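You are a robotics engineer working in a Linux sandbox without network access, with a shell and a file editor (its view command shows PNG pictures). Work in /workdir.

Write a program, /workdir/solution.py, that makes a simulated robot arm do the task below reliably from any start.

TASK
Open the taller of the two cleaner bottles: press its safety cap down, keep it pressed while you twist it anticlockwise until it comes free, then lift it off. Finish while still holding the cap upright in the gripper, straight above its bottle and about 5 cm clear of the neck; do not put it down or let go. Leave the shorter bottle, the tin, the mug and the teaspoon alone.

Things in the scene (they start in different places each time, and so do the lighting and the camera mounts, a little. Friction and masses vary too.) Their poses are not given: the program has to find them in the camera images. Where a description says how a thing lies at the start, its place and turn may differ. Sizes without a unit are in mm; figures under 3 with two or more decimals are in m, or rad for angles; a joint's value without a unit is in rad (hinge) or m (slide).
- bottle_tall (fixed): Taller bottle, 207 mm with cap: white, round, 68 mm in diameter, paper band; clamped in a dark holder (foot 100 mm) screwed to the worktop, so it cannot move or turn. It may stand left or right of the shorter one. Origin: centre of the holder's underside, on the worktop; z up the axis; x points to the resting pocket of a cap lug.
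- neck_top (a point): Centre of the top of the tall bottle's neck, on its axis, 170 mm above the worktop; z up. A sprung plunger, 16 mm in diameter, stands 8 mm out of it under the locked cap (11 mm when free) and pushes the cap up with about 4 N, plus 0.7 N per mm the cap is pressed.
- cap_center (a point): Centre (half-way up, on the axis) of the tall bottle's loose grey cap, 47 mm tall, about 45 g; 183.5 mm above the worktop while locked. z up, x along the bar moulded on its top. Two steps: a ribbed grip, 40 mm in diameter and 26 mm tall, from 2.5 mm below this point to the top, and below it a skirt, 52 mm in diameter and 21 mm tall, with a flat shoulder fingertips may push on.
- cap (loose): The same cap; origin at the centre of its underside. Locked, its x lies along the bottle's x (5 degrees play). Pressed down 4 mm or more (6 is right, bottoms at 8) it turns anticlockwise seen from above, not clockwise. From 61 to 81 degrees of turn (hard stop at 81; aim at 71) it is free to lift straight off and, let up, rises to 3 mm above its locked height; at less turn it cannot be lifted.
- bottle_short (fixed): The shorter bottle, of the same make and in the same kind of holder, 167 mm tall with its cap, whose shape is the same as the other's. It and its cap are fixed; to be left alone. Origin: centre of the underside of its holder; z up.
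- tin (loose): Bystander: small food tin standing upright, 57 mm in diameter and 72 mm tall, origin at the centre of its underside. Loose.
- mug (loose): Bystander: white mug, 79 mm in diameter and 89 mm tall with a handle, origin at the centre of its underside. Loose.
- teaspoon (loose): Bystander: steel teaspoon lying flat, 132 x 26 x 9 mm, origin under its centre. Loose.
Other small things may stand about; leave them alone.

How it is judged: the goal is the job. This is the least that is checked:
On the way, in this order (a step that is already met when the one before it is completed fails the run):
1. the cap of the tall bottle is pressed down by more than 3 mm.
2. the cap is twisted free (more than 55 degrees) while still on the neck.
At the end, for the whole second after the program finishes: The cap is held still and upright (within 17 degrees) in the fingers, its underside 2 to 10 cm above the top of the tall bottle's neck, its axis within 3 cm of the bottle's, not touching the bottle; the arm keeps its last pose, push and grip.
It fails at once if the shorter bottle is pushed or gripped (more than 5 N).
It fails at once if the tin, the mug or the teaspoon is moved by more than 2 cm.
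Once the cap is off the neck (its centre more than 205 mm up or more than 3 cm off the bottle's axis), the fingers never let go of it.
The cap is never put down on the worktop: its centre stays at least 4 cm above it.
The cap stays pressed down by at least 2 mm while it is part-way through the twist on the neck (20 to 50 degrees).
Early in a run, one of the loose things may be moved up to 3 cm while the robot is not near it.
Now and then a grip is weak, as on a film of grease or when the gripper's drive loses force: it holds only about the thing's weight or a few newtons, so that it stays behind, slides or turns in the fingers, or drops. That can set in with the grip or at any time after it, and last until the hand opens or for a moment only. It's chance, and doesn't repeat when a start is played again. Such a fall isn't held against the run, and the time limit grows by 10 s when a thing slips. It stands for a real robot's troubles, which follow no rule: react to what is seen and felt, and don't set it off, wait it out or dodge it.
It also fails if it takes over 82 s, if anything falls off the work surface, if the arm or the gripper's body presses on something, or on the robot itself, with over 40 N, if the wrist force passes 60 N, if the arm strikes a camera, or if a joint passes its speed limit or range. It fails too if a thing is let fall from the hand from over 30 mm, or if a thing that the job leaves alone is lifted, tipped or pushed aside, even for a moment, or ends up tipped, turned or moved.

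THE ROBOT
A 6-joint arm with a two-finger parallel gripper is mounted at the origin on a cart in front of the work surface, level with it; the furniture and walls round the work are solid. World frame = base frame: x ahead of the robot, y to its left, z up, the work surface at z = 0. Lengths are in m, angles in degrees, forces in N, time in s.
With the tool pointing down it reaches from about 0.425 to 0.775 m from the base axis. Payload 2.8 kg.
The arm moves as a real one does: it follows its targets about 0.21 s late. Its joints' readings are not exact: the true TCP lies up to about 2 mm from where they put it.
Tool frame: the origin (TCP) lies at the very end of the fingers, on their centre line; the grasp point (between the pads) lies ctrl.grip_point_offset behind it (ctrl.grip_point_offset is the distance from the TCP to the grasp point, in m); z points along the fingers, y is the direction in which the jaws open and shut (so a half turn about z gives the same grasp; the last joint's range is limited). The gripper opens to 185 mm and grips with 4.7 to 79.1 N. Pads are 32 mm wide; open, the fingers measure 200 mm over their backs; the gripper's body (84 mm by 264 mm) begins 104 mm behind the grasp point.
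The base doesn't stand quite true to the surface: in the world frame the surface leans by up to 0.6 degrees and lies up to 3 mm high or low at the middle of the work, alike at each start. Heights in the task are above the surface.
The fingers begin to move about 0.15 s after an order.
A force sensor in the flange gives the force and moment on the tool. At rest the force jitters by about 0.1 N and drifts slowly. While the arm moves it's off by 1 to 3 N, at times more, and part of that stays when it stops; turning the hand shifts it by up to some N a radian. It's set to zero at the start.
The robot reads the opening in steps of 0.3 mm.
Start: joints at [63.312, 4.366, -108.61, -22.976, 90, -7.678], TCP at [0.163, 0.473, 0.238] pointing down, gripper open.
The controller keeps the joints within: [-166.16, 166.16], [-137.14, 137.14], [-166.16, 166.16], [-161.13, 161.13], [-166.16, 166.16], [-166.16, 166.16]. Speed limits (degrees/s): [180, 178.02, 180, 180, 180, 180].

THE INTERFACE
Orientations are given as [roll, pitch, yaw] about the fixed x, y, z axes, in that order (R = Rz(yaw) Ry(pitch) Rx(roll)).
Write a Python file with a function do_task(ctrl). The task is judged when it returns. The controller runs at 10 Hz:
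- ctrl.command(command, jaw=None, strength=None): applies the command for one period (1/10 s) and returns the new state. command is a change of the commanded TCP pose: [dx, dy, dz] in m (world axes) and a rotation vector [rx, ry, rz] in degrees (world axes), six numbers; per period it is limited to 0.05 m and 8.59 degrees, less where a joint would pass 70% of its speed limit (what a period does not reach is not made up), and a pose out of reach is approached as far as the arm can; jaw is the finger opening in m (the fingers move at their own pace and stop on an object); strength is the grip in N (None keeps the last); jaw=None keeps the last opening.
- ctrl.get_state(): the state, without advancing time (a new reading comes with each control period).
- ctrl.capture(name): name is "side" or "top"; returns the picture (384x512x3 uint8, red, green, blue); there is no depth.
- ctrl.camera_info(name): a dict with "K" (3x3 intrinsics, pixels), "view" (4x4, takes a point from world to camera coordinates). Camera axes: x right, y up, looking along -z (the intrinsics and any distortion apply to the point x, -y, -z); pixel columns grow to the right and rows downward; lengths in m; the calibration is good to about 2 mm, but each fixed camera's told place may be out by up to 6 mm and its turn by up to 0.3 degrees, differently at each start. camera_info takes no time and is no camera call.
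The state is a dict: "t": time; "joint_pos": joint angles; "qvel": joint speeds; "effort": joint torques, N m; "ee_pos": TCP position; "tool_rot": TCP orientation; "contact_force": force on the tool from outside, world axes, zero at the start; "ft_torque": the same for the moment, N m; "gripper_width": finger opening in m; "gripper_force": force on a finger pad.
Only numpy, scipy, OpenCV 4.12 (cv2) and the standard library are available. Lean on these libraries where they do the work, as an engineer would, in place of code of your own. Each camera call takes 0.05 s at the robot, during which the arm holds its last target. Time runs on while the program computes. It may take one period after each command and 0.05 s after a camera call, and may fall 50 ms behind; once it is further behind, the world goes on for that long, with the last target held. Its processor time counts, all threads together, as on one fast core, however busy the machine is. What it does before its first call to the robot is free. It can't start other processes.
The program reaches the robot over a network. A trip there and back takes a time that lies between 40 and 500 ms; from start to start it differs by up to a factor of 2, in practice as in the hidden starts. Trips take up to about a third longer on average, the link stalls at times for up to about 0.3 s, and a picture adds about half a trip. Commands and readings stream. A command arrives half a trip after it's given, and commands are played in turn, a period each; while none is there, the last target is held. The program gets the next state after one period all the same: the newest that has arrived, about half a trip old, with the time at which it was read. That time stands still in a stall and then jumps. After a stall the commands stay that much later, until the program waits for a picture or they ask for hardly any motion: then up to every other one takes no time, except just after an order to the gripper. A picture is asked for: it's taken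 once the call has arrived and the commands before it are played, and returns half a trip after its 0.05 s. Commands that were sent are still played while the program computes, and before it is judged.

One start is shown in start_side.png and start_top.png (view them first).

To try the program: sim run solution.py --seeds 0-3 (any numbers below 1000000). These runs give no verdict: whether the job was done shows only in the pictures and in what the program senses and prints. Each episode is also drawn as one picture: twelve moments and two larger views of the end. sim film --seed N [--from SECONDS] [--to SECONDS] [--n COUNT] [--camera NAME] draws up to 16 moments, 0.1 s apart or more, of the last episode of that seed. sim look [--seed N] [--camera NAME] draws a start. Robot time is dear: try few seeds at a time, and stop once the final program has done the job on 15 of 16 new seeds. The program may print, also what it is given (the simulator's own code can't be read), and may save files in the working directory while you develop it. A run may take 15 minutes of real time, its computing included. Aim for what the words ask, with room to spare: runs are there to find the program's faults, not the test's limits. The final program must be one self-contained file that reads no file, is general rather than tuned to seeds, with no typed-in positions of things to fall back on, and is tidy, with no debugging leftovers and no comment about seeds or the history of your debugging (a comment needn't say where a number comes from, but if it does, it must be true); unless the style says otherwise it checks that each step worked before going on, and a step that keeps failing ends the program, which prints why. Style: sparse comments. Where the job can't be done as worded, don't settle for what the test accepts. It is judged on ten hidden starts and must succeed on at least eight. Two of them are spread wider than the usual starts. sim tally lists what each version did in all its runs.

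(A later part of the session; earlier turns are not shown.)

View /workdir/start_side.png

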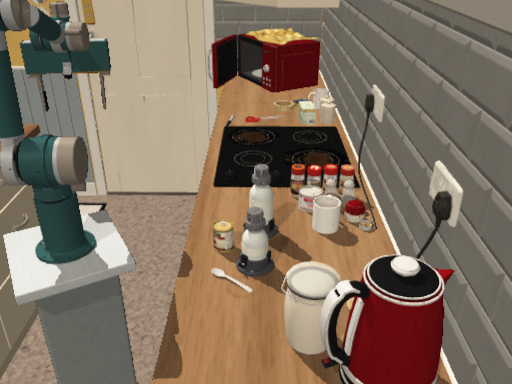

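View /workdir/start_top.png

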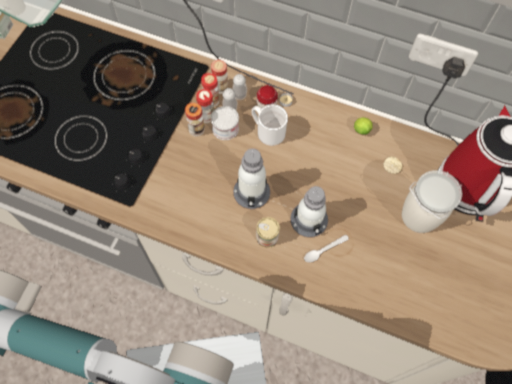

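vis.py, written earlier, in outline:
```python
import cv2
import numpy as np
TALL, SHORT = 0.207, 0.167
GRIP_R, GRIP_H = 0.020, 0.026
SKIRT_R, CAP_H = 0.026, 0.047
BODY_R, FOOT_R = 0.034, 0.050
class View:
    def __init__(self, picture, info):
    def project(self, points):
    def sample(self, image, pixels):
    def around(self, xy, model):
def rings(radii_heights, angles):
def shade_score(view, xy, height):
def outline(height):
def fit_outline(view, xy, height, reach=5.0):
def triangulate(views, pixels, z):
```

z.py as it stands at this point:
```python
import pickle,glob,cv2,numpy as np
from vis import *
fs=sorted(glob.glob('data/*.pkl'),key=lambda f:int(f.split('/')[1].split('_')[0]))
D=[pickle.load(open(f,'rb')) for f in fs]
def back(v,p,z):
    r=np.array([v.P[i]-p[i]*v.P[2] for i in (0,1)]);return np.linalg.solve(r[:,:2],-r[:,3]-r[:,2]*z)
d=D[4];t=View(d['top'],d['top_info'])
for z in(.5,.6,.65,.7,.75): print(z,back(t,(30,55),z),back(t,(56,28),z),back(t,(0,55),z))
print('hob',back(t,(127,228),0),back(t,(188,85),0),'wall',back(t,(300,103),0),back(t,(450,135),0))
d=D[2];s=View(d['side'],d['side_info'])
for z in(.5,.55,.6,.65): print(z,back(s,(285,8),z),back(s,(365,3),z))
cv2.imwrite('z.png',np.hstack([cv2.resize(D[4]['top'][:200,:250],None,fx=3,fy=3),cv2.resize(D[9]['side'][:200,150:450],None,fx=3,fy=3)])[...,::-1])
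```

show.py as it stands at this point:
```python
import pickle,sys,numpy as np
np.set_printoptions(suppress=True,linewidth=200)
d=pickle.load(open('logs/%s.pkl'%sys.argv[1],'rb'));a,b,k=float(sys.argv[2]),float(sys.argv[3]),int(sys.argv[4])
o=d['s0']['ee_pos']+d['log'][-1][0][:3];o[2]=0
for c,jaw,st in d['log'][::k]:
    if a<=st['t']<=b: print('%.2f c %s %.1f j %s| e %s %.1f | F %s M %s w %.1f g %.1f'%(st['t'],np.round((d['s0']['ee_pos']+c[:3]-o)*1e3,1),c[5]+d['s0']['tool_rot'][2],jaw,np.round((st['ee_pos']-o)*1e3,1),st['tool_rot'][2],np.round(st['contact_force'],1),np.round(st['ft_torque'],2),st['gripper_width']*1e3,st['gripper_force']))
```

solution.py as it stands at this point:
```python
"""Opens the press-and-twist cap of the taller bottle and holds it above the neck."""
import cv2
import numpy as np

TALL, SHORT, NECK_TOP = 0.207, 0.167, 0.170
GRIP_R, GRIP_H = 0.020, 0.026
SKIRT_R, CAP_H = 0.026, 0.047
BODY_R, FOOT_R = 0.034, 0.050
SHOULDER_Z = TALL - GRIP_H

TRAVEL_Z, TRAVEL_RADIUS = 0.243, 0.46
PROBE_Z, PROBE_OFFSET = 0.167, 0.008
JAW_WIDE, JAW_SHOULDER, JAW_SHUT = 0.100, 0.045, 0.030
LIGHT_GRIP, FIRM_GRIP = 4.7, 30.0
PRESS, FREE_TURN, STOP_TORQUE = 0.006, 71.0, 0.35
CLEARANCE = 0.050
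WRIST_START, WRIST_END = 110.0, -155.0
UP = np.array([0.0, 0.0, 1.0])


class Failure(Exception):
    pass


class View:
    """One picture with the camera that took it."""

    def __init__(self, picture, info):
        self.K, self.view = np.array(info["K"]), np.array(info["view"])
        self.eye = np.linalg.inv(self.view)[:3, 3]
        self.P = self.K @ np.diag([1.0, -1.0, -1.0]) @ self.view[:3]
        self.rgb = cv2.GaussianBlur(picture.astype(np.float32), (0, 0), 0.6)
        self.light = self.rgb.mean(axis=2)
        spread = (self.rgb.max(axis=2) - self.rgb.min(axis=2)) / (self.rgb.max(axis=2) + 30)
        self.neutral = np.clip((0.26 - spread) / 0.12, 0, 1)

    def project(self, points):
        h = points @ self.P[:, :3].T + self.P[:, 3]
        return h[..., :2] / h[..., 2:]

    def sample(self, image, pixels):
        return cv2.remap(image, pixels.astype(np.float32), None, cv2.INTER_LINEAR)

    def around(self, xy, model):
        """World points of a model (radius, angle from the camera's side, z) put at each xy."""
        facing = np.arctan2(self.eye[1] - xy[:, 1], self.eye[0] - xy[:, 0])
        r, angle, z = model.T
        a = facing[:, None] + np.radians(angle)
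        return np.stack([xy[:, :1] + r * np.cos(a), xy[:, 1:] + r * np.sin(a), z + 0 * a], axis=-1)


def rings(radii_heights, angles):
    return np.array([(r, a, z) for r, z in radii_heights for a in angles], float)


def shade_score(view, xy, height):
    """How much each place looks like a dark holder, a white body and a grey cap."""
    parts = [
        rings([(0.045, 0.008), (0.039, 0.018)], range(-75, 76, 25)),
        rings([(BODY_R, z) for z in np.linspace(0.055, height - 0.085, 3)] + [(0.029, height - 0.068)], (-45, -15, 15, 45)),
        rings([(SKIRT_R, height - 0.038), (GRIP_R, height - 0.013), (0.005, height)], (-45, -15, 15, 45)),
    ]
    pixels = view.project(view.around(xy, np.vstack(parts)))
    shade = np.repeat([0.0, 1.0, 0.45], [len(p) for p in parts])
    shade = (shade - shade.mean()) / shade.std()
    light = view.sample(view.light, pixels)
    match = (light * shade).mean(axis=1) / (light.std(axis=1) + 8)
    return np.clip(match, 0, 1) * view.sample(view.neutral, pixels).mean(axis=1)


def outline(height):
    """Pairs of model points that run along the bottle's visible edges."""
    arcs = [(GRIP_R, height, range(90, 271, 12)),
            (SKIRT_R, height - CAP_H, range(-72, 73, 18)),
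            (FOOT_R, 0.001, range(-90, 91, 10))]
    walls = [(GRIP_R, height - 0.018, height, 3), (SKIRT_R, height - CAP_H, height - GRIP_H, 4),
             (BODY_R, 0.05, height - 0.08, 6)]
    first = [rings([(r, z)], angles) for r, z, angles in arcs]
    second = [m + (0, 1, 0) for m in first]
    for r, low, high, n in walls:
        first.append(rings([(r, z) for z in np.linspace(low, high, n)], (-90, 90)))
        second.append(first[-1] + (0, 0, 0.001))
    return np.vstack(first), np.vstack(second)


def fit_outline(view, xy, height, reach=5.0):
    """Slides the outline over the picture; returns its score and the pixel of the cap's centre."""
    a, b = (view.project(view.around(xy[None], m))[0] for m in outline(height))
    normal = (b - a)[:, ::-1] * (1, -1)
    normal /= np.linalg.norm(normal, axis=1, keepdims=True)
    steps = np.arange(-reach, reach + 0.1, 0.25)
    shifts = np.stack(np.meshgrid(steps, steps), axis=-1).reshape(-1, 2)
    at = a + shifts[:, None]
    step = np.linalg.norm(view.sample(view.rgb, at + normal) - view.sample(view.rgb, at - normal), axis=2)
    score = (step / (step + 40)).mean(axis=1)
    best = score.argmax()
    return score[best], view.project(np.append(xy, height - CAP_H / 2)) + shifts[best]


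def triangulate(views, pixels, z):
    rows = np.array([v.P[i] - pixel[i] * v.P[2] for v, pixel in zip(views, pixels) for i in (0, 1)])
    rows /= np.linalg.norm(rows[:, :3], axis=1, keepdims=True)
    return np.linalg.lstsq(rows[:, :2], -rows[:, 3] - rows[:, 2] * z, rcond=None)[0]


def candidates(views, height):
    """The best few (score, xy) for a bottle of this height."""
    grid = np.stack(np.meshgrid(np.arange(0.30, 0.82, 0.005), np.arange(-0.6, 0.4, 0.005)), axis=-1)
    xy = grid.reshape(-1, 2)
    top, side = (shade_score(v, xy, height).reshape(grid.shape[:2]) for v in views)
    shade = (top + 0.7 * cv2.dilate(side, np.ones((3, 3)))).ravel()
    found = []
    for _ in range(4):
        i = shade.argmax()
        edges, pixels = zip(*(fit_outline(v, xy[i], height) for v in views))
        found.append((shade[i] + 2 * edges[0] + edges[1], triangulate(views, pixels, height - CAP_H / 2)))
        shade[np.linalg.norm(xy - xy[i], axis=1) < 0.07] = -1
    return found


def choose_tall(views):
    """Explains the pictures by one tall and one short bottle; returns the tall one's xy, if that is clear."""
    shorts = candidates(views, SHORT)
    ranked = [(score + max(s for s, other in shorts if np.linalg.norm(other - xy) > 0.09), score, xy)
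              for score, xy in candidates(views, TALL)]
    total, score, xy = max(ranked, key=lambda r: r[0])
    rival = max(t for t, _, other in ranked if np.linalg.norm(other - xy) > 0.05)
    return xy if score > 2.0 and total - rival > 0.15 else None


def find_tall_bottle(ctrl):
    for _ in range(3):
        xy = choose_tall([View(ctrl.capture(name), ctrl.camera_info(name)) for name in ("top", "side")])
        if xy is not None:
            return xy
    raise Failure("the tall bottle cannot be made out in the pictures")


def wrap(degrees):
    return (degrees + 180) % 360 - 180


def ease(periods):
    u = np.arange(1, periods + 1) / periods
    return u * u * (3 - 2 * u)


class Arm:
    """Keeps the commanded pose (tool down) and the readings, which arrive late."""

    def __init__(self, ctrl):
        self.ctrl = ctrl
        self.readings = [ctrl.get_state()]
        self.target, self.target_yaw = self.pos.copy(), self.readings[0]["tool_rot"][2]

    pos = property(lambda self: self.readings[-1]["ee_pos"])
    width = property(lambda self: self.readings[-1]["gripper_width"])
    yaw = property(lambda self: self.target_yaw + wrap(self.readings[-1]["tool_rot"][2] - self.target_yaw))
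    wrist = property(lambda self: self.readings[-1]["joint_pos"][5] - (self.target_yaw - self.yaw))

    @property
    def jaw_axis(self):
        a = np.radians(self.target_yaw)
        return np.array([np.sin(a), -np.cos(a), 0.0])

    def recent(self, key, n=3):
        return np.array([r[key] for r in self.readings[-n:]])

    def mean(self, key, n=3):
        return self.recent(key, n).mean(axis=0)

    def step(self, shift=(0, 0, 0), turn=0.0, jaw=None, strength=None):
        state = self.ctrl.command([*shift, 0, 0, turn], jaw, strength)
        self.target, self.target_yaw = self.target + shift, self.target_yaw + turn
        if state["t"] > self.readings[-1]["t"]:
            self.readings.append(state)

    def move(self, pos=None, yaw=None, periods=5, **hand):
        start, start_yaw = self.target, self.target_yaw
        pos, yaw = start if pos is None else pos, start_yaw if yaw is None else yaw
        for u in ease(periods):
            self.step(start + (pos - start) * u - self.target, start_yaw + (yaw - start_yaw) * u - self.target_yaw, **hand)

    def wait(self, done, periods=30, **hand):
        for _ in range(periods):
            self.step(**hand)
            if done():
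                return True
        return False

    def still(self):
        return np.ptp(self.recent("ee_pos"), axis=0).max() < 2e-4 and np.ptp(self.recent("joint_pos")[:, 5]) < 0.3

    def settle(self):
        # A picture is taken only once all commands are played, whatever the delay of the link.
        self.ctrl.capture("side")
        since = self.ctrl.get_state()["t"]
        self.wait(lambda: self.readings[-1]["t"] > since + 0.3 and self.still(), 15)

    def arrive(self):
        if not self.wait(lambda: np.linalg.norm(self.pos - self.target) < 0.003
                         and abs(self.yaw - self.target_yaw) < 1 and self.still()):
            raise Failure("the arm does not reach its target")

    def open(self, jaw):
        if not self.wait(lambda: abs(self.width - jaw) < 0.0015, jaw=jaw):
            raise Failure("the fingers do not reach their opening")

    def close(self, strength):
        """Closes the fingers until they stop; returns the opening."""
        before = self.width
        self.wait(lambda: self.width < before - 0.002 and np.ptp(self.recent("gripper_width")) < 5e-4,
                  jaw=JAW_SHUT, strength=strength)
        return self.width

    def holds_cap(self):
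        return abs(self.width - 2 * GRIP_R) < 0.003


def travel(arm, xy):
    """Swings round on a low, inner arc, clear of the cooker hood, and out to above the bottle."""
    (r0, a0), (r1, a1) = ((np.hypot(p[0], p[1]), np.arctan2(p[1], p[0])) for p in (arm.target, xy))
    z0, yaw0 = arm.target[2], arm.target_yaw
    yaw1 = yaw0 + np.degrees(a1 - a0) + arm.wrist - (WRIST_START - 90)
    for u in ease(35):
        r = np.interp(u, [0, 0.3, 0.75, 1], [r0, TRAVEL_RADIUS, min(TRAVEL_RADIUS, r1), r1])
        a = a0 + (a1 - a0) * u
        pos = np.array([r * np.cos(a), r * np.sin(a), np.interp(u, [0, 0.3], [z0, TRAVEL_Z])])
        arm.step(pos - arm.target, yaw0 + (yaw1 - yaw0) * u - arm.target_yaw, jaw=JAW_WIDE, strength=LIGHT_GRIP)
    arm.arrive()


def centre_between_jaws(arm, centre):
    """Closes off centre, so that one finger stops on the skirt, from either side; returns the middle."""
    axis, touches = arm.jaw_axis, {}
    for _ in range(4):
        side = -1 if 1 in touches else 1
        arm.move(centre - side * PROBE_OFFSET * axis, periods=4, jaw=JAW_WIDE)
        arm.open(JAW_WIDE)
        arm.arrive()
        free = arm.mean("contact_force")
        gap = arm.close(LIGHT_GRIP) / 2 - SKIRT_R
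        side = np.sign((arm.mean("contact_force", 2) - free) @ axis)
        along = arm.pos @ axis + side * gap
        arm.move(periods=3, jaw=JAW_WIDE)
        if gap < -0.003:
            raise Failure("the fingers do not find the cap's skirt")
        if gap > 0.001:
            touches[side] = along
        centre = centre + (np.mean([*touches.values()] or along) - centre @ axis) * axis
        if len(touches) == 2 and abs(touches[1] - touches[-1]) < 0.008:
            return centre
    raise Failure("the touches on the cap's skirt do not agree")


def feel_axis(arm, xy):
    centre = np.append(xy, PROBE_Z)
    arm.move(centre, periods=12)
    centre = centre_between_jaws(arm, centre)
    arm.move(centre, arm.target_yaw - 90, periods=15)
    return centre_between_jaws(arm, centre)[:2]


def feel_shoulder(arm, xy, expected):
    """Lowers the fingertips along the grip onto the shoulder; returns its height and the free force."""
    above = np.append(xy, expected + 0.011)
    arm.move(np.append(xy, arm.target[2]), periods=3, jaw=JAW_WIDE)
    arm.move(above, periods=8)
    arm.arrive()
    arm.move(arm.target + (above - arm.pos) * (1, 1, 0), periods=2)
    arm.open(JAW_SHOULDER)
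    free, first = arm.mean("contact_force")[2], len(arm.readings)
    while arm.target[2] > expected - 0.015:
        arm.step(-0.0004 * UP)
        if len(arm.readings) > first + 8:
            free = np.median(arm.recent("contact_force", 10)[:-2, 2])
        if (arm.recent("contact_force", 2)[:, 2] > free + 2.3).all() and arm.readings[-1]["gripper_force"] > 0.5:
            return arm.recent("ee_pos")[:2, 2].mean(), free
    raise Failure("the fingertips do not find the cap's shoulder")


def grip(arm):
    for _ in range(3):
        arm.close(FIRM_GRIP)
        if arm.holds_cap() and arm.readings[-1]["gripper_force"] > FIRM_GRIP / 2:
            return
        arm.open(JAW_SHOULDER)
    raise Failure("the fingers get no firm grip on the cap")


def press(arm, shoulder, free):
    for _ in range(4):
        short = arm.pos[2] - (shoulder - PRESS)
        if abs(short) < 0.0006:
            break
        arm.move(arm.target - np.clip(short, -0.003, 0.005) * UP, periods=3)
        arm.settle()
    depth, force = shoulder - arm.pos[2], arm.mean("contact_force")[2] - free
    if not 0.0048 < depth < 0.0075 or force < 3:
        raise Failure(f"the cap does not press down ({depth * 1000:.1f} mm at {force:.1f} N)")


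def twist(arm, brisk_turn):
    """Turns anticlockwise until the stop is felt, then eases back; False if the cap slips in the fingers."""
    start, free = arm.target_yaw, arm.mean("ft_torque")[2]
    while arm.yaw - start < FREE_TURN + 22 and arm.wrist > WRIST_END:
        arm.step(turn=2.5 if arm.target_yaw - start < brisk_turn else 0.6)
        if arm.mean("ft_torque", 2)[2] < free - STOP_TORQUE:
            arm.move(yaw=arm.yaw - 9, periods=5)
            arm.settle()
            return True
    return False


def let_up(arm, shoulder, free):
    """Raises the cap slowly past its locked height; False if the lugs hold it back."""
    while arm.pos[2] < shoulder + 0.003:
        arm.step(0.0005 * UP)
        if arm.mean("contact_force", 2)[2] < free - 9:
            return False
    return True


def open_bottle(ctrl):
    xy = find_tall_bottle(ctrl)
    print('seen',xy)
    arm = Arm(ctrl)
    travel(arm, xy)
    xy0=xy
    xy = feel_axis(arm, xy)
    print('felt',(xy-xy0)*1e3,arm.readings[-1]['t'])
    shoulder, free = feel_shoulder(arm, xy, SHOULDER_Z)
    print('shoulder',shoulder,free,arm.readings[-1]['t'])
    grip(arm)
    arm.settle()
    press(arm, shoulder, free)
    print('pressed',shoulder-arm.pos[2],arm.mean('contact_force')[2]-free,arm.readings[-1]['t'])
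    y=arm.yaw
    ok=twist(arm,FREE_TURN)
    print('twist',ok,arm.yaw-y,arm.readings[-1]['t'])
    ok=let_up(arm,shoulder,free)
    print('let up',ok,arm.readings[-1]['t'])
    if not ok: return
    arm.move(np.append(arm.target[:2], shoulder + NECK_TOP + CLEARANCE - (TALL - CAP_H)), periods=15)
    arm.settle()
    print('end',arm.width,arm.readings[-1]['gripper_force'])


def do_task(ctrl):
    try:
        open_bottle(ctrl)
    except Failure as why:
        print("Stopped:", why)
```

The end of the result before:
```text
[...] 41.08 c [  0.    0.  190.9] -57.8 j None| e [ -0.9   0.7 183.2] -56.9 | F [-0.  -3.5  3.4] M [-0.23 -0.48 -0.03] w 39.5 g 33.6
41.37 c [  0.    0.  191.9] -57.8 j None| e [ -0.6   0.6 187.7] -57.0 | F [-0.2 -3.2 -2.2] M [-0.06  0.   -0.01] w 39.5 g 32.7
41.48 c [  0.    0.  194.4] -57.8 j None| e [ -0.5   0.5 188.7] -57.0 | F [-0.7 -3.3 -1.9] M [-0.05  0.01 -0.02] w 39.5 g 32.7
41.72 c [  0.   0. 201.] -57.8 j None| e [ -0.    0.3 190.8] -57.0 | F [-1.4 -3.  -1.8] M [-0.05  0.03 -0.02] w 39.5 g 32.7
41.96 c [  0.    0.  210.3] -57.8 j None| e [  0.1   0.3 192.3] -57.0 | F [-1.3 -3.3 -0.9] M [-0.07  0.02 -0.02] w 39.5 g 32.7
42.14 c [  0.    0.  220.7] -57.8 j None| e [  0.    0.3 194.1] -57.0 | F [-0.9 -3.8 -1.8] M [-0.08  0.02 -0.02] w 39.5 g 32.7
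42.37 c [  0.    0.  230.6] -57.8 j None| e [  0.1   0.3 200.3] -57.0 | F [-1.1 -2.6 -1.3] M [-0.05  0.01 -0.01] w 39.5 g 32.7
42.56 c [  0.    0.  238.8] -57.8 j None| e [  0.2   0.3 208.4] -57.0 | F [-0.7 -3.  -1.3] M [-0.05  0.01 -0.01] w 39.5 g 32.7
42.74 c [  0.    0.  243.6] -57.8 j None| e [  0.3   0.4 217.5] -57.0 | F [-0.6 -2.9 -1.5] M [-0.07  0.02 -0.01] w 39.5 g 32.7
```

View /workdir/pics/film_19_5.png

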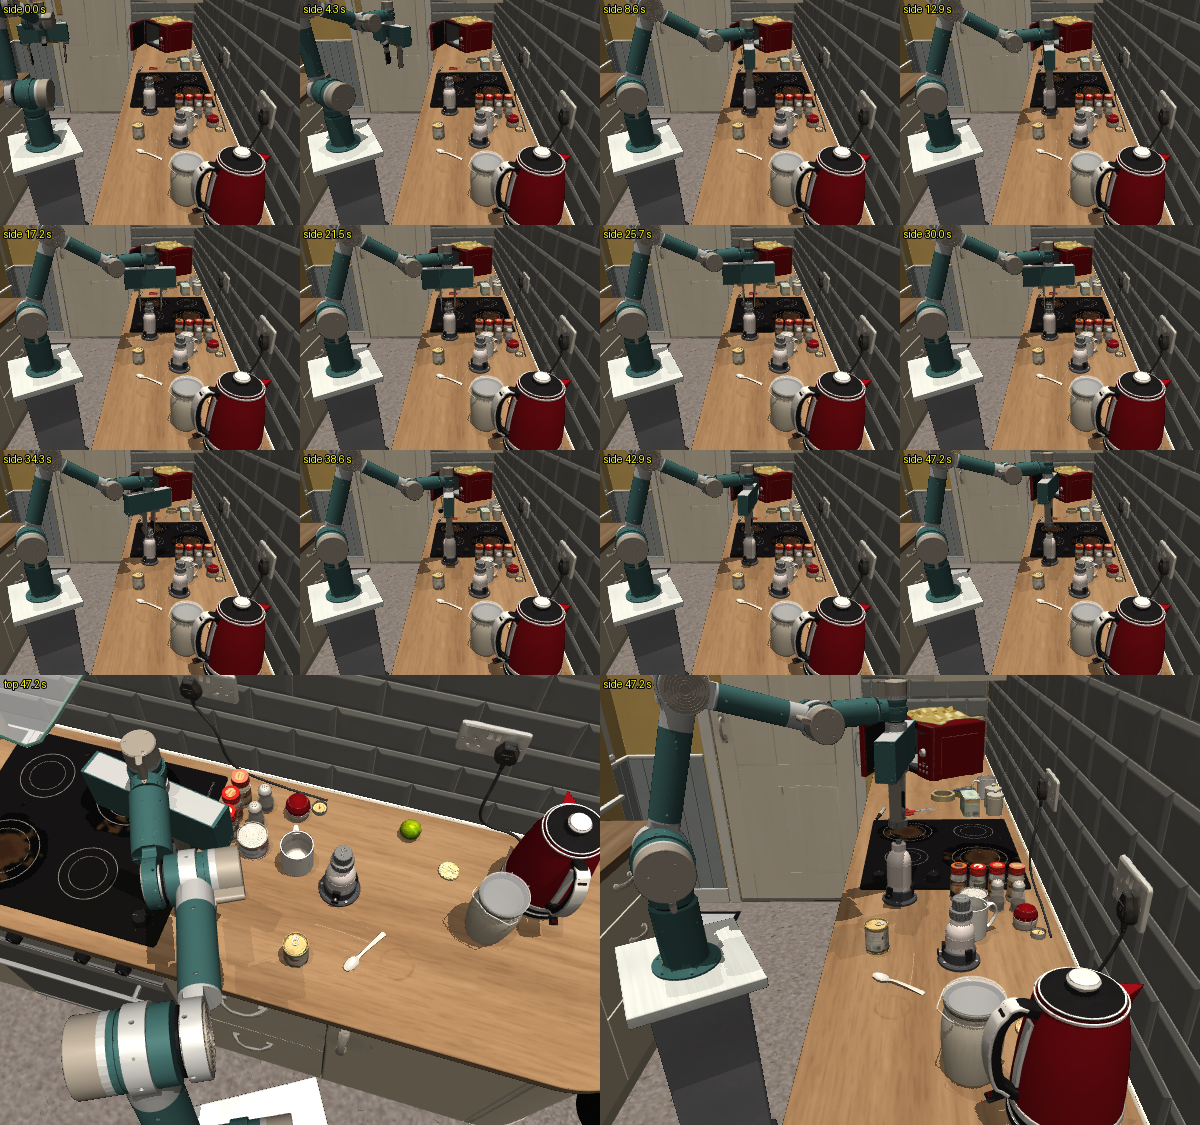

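```bash
cd /workdir; cat > z.py <<'E'
import pickle,glob,cv2,numpy as np
from vis import *
rows=[]
for f in sorted(glob.glob('logs/*.pkl'))[:8]:
    d=pickle.load(open(f,'rb'));v=View(d['pics'][1][2],d['info']['side'])
    p=d['log'][-1][2]['ee_pos'].copy();p[2]=.21;u,w=v.project(p).astype(int)
    rows.append(np.vstack([cv2.resize(d['pics'][i][2][w-40:w+35,u-25:u+25],None,fx=8,fy=8,interpolation=cv2.INTER_CUBIC) for i in(-2,-1)]))
cv2.imwrite('z.png',np.hstack(rows)[...,::-1])
E
python3 z.py
```

View /workdir/z.png

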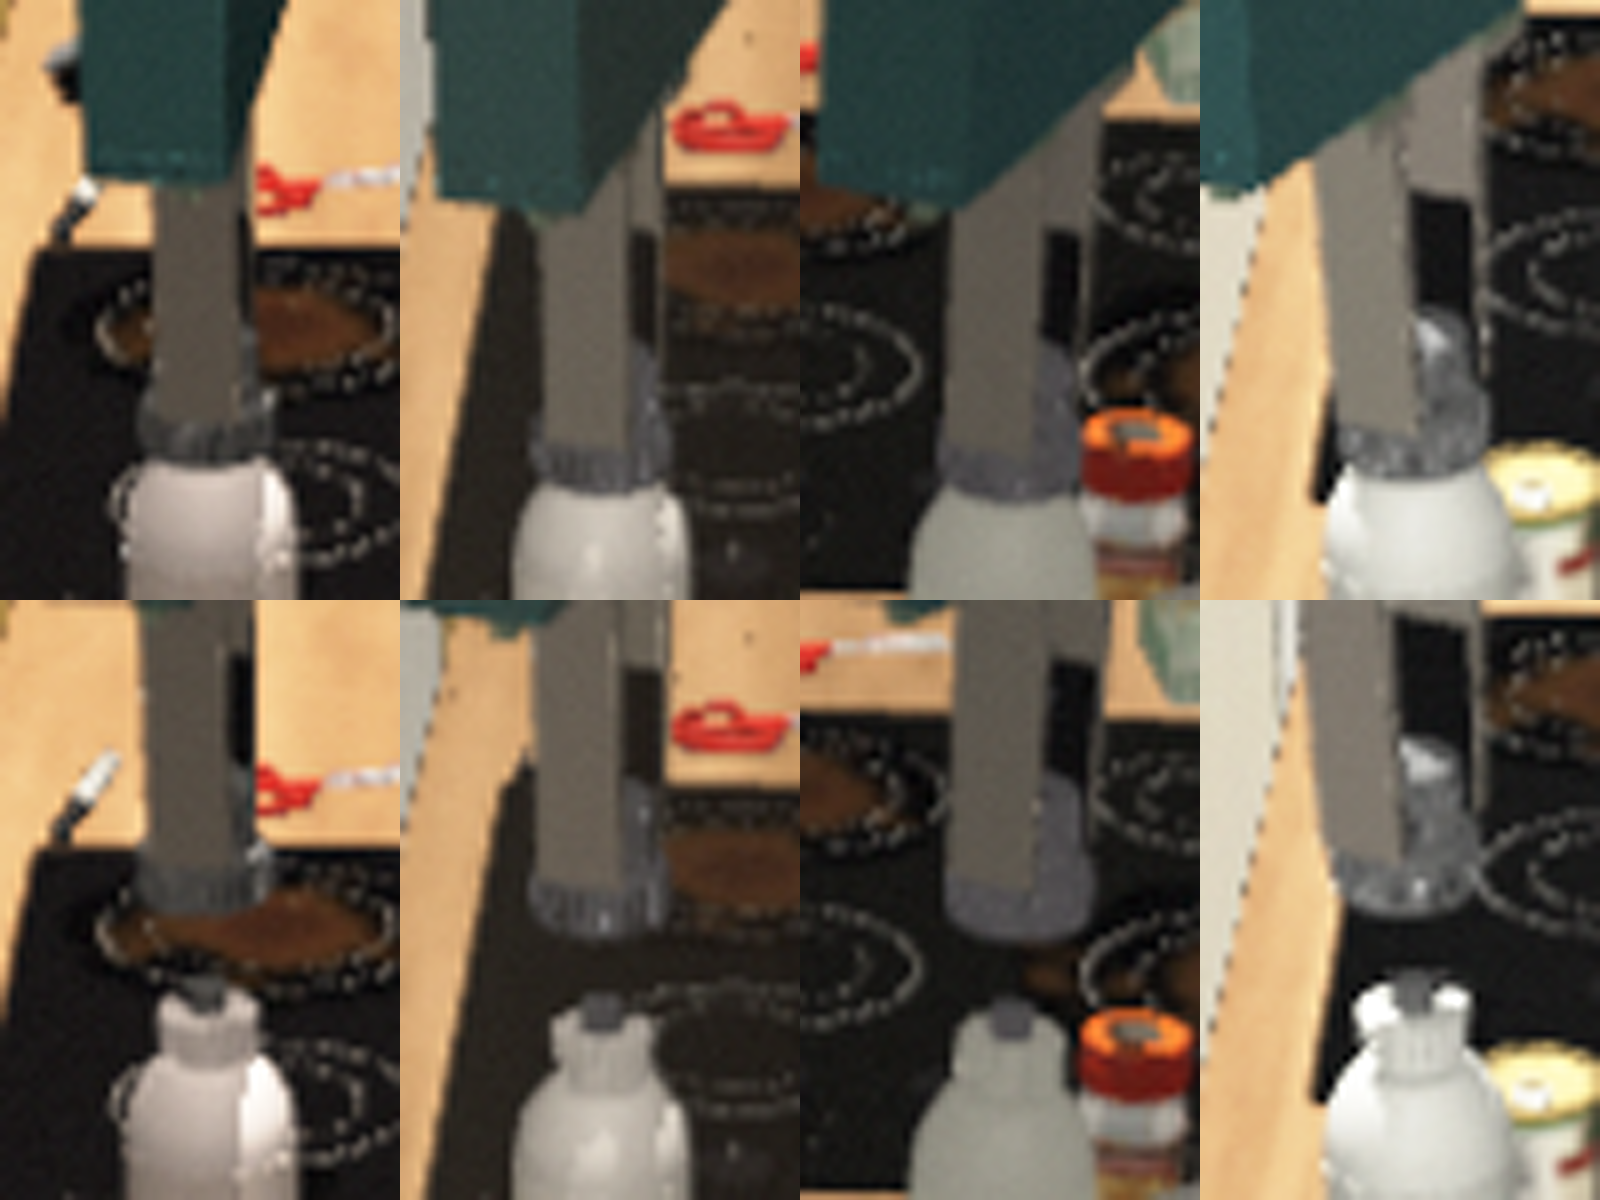

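```bash
cd /workdir; python3 - <<'E'
s=open('solution.py').read()
def rep(a,b,c=1):
    global s
    assert s.count(a)>=1,a
    s=s.replace(a,b)
rep('''WRIST_START, WRIST_END = 110.0, -155.0
''','''WRIST_START = 110.0
ATTEMPTS = 4
''')
rep("LIGHT_GRIP, FIRM_GRIP = 4.7, 30.0","LIGHT_GRIP, FIRM_GRIP, HARD_GRIP = 4.7, 30.0, 70.0")
rep('''CLEARANCE = 0.050
''','''LIFT = NECK_TOP + 0.050 - (TALL - CAP_H)
''')
a=s.index('def outline'); b=s.index('def triangulate')
s=s[:a]+'''def outline(arcs, walls):
    """Pairs of model points that run along arcs (radius, z, angles) and walls (radius, low, high, count)."""
    first = [rings([(r, z)], angles) for r, z, angles in arcs]
    second = [m + (0, 1, 0) for m in first]
    for r, low, high, n in walls:
        first.append(rings([(r, z) for z in np.linspace(low, high, n)], (-90, 90)))
        second.append(first[-1] + (0, 0, 0.001))
    return np.vstack(first), np.vstack(second)


def edge_scores(view, xy, edges, shifts):
    """The contrast across an outline for each shift of it in the picture."""
    a, b = (view.project(view.around(xy[None], m))[0] for m in edges)
    normal = (b - a)[:, ::-1] * (1, -1)
    normal /= np.linalg.norm(normal, axis=1, keepdims=True)
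    at = a + shifts[:, None]
    step = np.linalg.norm(view.sample(view.rgb, at + normal) - view.sample(view.rgb, at - normal), axis=2)
    return (step / (step + 40)).mean(axis=1)


def fit_bottle(view, xy, height):
    """Slides the bottle's outline over the picture; returns its score and the pixel of the cap's centre."""
    edges = outline(arcs=[(GRIP_R, height, range(90, 271, 12)),
                          (SKIRT_R, height - CAP_H, range(-72, 73, 18)),
                          (FOOT_R, 0.001, range(-90, 91, 10))],
                    walls=[(GRIP_R, height - 0.018, height, 3),
                           (SKIRT_R, height - CAP_H, height - GRIP_H, 4),
                           (BODY_R, 0.05, height - 0.08, 6)])
    steps = np.arange(-5, 5.1, 0.25)
    shifts = np.stack(np.meshgrid(steps, steps), axis=-1).reshape(-1, 2)
    score = edge_scores(view, xy, edges, shifts)
    return score.max(), view.project(np.append(xy, height - CAP_H / 2)) + shifts[score.argmax()]


def seen_sag(view, xy, locked_pixel, raised):
    """How far the skirt hangs below where it would be if the cap had been raised by this much."""
    low = TALL - CAP_H + raised
    edges = outline(arcs=[(SKIRT_R, low, range(-80, 81, 10))], walls=[(SKIRT_R, low, low + 0.015, 5)])
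    sags = np.arange(-0.003, GRIP_H, 0.001)
    drop = view.project(np.array([[*xy, low - s] for s in sags])) - view.project(np.append(xy, low))
    drop += locked_pixel - view.project(np.append(xy, TALL - CAP_H / 2))
    score = np.max([edge_scores(view, xy, edges, drop + (du, 0)) for du in np.arange(-1, 1.1, 0.5)], axis=0)
    return sags[score.argmax()]


'''+s[b:]
rep("fit_outline","fit_bottle")
a=s.index('def find_tall_bottle'); b=s.index('def wrap')
s=s[:a]+'''def look(ctrl, name):
    return View(ctrl.capture(name), ctrl.camera_info(name))


def find_tall_bottle(ctrl):
    """Returns the bottle's xy and the pixel of its cap's centre in the side picture."""
    for _ in range(3):
        top, side = look(ctrl, "top"), look(ctrl, "side")
        xy = choose_tall([top, side])
        if xy is not None:
            return xy, fit_bottle(side, xy, TALL)[1]
    raise Failure("the tall bottle cannot be made out in the pictures")


'''+s[b:]
rep('''    wrist = property(lambda self: self.readings[-1]["joint_pos"][5] - (self.target_yaw - self.yaw))
''','''    pad_force = property(lambda self: self.readings[-1]["gripper_force"])
''')
rep('''    def move(self, pos=None, yaw=None, periods=5, **hand):
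        start, start_yaw = self.target, self.target_yaw
        pos, yaw = start if pos is None else pos, start_yaw if yaw is None else yaw
        for u in ease(periods):
            self.step(start + (pos - start) * u - self.target, start_yaw + (yaw - start_yaw) * u - self.target_yaw, **hand)
''','''    def move(self, pos=None, turn=0.0, periods=5, **hand):
        shift = np.zeros(3) if pos is None else pos - self.target
        for share in np.diff(ease(max(periods, int(abs(turn) / 5))), prepend=0):
            self.step(shift * share, turn * share, **hand)
''')
rep("abs(self.yaw - self.target_yaw) < 1 and","abs(self.yaw - self.target_yaw) < 2 and")
rep("< 0.0015, jaw=jaw):","< 0.0015, jaw=jaw, strength=LIGHT_GRIP):")
rep('''        return abs(self.width - 2 * GRIP_R) < 0.003
''','''        return abs(self.width - 2 * GRIP_R) < 0.003

    def holds_firmly(self):
        return self.holds_cap() and self.pad_force > FIRM_GRIP / 2
''')
rep('''+ arm.wrist - (WRIST_START - 90)''','''+ arm.readings[-1]["joint_pos"][5] - (WRIST_START - 90)''')
rep('''        free = arm.mean("contact_force")
        gap''','''        free = arm.mean("ft_torque")
        gap''')
rep('''np.sign((arm.mean("contact_force", 2) - free) @ axis)''','''np.sign((arm.mean("ft_torque", 2) - free) @ np.cross(axis, UP))''')
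rep("arm.move(centre, arm.target_yaw - 90, periods=15)","arm.move(centre, turn=-90)")
a=s.index('def feel_shoulder'); b=s.index('def do_task')
s=s[:a]+'''def feel_shoulder(arm, xy, start_z, yaw):
    """Lowers the fingertips along the grip onto the shoulder; returns its height and the unloaded force."""
    above = np.append(xy, start_z)
    arm.move(np.append(xy, arm.target[2]), periods=3, jaw=JAW_WIDE)
    arm.move(above, turn=yaw - arm.target_yaw, periods=8)
    arm.arrive()
    arm.move(arm.target + (above - arm.pos) * (1, 1, 0), periods=2)
    arm.open(JAW_SHOULDER)
    free, first = arm.mean("contact_force")[2], len(arm.readings)
    while arm.target[2] > SHOULDER_Z - 0.015:
        arm.step(-0.0004 * UP)
        if len(arm.readings) > first + 8:
            free = np.median(arm.recent("contact_force", 10)[:-2, 2])
        if (arm.recent("contact_force", 2)[:, 2] > free + 2.3).all() and arm.pad_force > 0.5:
            return arm.recent("ee_pos")[:2, 2].mean(), free
    raise Failure("the fingertips do not find the cap's shoulder")


def grip(arm):
    arm.close(FIRM_GRIP)
    if not arm.wait(lambda: arm.holds_firmly() and arm.still(), 6):
        raise Setback("the grip is weak")


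def press(arm, locked_z, free):
    for _ in range(4):
        to_go = arm.pos[2] - (locked_z - PRESS)
        if abs(to_go) < 0.0006:
            break
        arm.move(arm.target - np.clip(to_go, -0.003, 0.005) * UP, periods=3)
        arm.settle()
    depth, force = locked_z - arm.pos[2], arm.mean("contact_force")[2] - free
    if not 0.0048 < depth < 0.0075 or force < 3:
        raise Setback(f"the cap does not press down ({depth * 1000:.1f} mm at {force:.1f} N)")


def twist(arm, from_lock):
    """Turns anticlockwise until the stop is felt, then eases back to the middle of the free range."""
    start, free = arm.target_yaw, arm.mean("ft_torque")[2]
    while arm.mean("ft_torque", 2)[2] > free - STOP_TORQUE:
        turned = arm.target_yaw - start
        if turned > FREE_TURN + 32:
            raise Setback("the cap turns in the fingers")
        arm.step(turn=(2.5 if turned < FREE_TURN else 0.6) if from_lock else 1.0)
    # The pads are wound up by about 4 degrees at the stop.
    arm.move(turn=-14)
    arm.settle()


def let_up(arm, locked_z, free):
    """Raises the cap slowly past its locked height; False if the lugs hold it back."""
    while arm.target[2] < locked_z + 0.015 and arm.pos[2] < locked_z + 0.003:
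        arm.step(0.0005 * UP)
        if arm.mean("contact_force", 2)[2] < free - 9:
            return False
    return arm.pos[2] >= locked_z + 0.003


def lift(arm, locked_z, measure_sag):
    """Lifts the cap clear and makes up for any slide; never opens on a cap that is still held."""
    if not arm.holds_firmly():
        raise Setback("the grip has weakened")
    arm.move(np.append(arm.target[:2], locked_z + LIFT), periods=15)
    made_up = 0.0
    for _ in range(4):
        arm.settle()
        sag = measure_sag(arm.pos[2] - locked_z)
        arm.step()
        print('sag',sag)
        if not arm.holds_cap():
            raise Setback("the cap has slipped from the fingers")
        if sag < made_up + 0.005:
            return
        print(f"The cap has slid {sag * 1000:.0f} mm in the fingers; gripping harder.")
        arm.move(arm.target + (sag - made_up) * UP, strength=HARD_GRIP)
        made_up = sag
    raise Failure("the cap keeps sliding in the fingers")


def find_slipped_cap(arm, xy):
    """Feels for the skirt on the neck, which also sets a tilted cap straight."""
    arm.open(JAW_WIDE)
    arm.move(np.append(xy, PROBE_Z + 0.004), periods=12)
    arm.arrive()
    on_neck = abs(arm.close(LIGHT_GRIP) - 2 * SKIRT_R) < 0.006
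    arm.open(JAW_WIDE)
    if not on_neck:
        raise Failure("the cap has fallen off the bottle")


def open_bottle(ctrl):
    seen_xy, locked_pixel = find_tall_bottle(ctrl)
    arm = Arm(ctrl)
    travel(arm, seen_xy)
    xy = feel_axis(arm, seen_xy)
    yaw = arm.target_yaw
    locked_z, free = feel_shoulder(arm, xy, SHOULDER_Z + 0.011, yaw)
    print('felt',(xy-seen_xy)*1e3,locked_z,arm.readings[-1]['t'])
    turned = unlocked = False
    for attempts_left in reversed(range(ATTEMPTS)):
        try:
            grip(arm)
            if not unlocked:
                press(arm, locked_z, free)
                from_lock, turned = not turned, True
                twist(arm, from_lock)
            unlocked = let_up(arm, locked_z, free)
            if not unlocked:
                raise Setback("the lugs still hold the cap")
            lift(arm, locked_z, lambda raised: seen_sag(look(ctrl, "side"), seen_xy, locked_pixel, raised))
            return
        except Setback as why:
            if not attempts_left:
                raise
            print(f"Taking a new grip: {why}.")
        if arm.target[2] > locked_z + GRIP_H:
            find_slipped_cap(arm, xy)
        else:
            arm.open(JAW_SHOULDER)
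            arm.move(np.append(arm.target[:2], locked_z + 0.008))
        top, free = feel_shoulder(arm, xy, locked_z + (0.016 if unlocked else 0.008), arm.target_yaw if unlocked else yaw)
        print('again',top-locked_z,arm.readings[-1]['t'])


'''+s[b:]
rep('''class Failure(Exception):
    pass
''','''class Failure(Exception):
    """Ends the program."""


class Setback(Failure):
    """Worth another try with a new grip."""
''')
rep('''        open_bottle(ctrl)
''','''        open_bottle(ctrl)
        print("The cap is off and held above the neck.")
''')
open('solution.py','w').write(s)
E
# fault: cap dropped at the top of the lift
cat solution.py wrap.txt > f_drop.py; cat >> f_drop.py <<'E'
def HOOK(s,c,jaw,strength):
    if s.log and s.log[-1][2]['t']>30 and 0.2377+s.c[2]>0.238 and not hasattr(s,'n'): s.n=0
    if hasattr(s,'n'):
        s.n+=1
        if s.n==1: jaw=0.0415
        if s.n==6: jaw=0.03
    return c,jaw,strength
E
# fault: twist stops acting after 35 deg (wrist rotation withheld with the jaws loose)
cat solution.py wrap.txt > f_mid.py; cat >> f_mid.py <<'E'
_tw=twist; _n=[0]
def twist(arm,from_lock):
    _n[0]+=1
    if _n[0]>1: return _tw(arm,from_lock)
    arm.move(turn=35,periods=15); arm.settle()
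E
sim run f_drop.py --seeds 6-7; sim run f_mid.py --seeds 8
```

```text
seed 6: stopped at 82.00 s: out of time (82.0 s, 0.7 s of it while the program computed)
  peaks (forces smoothed over 0.04 s; joint_speed as a share of its limit): {'wrist_N': 38.7, 'joint_speed': 0.43}
  printed:
    felt [-4.91040421 -1.72620856] 0.18392745446991482 29.9333
    sag 0.012
    Taking a new grip: the cap has slipped from the fingers.
    again -0.008051598757473077 64.5
    Taking a new grip: the lugs still hold the cap.
    again 0.0022978433961269307 79.075
    logs/58244.pkl
seed 7: stopped at 82.00 s: out of time (82.0 s, 0.53 s of it while the program computed)
  peaks (forces smoothed over 0.04 s; joint_speed as a share of its limit): {'wrist_N': 30.23, 'joint_speed': 0.42}
  printed:
    felt [-1.75357865 -2.75227173] 0.1846400408064368 27.625
    sag 0.012
    Taking a new grip: the cap has slipped from the fingers.
    again -0.007809384740417369 59.7
    Taking a new grip: the lugs still hold the cap.
    again -0.008035987404622247 75.3
    Taking a new grip: the cap does not press down (7.8 mm at 1.7 N).
    logs/33907.pkl
seed 6 drawn, picture: /workdir/pics/film_21_6.png
seed 7 drawn, picture: /workdir/pics/film_21_7.png
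2 run
seed 8: ran (62.98 s, 0.49 s of it while the program computed)
  peaks (forces smoothed over 0.04 s; joint_speed as a share of its limit): {'wrist_N': 40.8, 'joint_speed': 0.41}
  printed:
    felt [-4.83445997  2.96398825] 0.18385714960869007 29.3167
    Taking a new grip: the lugs still hold the cap.
    again -0.00382325634863509 45.925
    sag -0.001
    The cap is off and held above the neck.
    logs/72958.pkl
seed 8 drawn, picture: /workdir/pics/film_22_8.png
1 run
```

```bash
cd /workdir; python3 show.py 58244 46 82 3;  cat > z.py <<'E'
import pickle,glob,cv2,numpy as np,sys
from vis import *
rows=[]
for f in sys.argv[1:]:
    d=pickle.load(open('logs/%s.pkl'%f,'rb'));v=View(d['pics'][1][2],d['info']['side'])
    p=d['log'][-1][2]['ee_pos'].copy();p[2]=.21;u,w=v.project(p).astype(int)
    r=[]
    for t,n,im in ([d['pics'][1]]*8+d['pics'][2:])[-8:]:
        im=cv2.resize(im[w-40:w+45,u-22:u+22],None,fx=5,fy=5,interpolation=cv2.INTER_CUBIC);cv2.putText(im,'%.1f'%t,(5,20),0,.6,(255,255,0),2);r.append(im)
    rows.append(np.hstack(r))
cv2.imwrite('z.png',np.vstack(rows)[...,::-1])
E
python3 z.py 58244 33907 72958; sim film --seed 6 --from 47.5 --to 66 --n 16
```

View /workdir/z.png

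```text
picture: /workdir/pics/part_0_6.png
Traceback (most recent call last):
  File "/workdir/show.py", line 3, in <module>
    d=pickle.load(open('logs/%s.pkl'%sys.argv[1],'rb'));a,b,k=float(sys.argv[2]),float(sys.argv[3]),int(sys.argv[4])
                  ~~~~^^^^^^^^^^^^^^^^^^^^^^^^^^^^^^^^
FileNotFoundError: [Errno 2] No such file or directory: 'logs/58244.pkl'
Traceback (most recent call last):
  File "/workdir/z.py", line 5, in <module>
    d=pickle.load(open('logs/%s.pkl'%f,'rb'));v=View(d['pics'][1][2],d['info']['side'])
                  ~~~~^^^^^^^^^^^^^^^^^^^^^^
FileNotFoundError: [Errno 2] No such file or directory: 'logs/58244.pkl'
```

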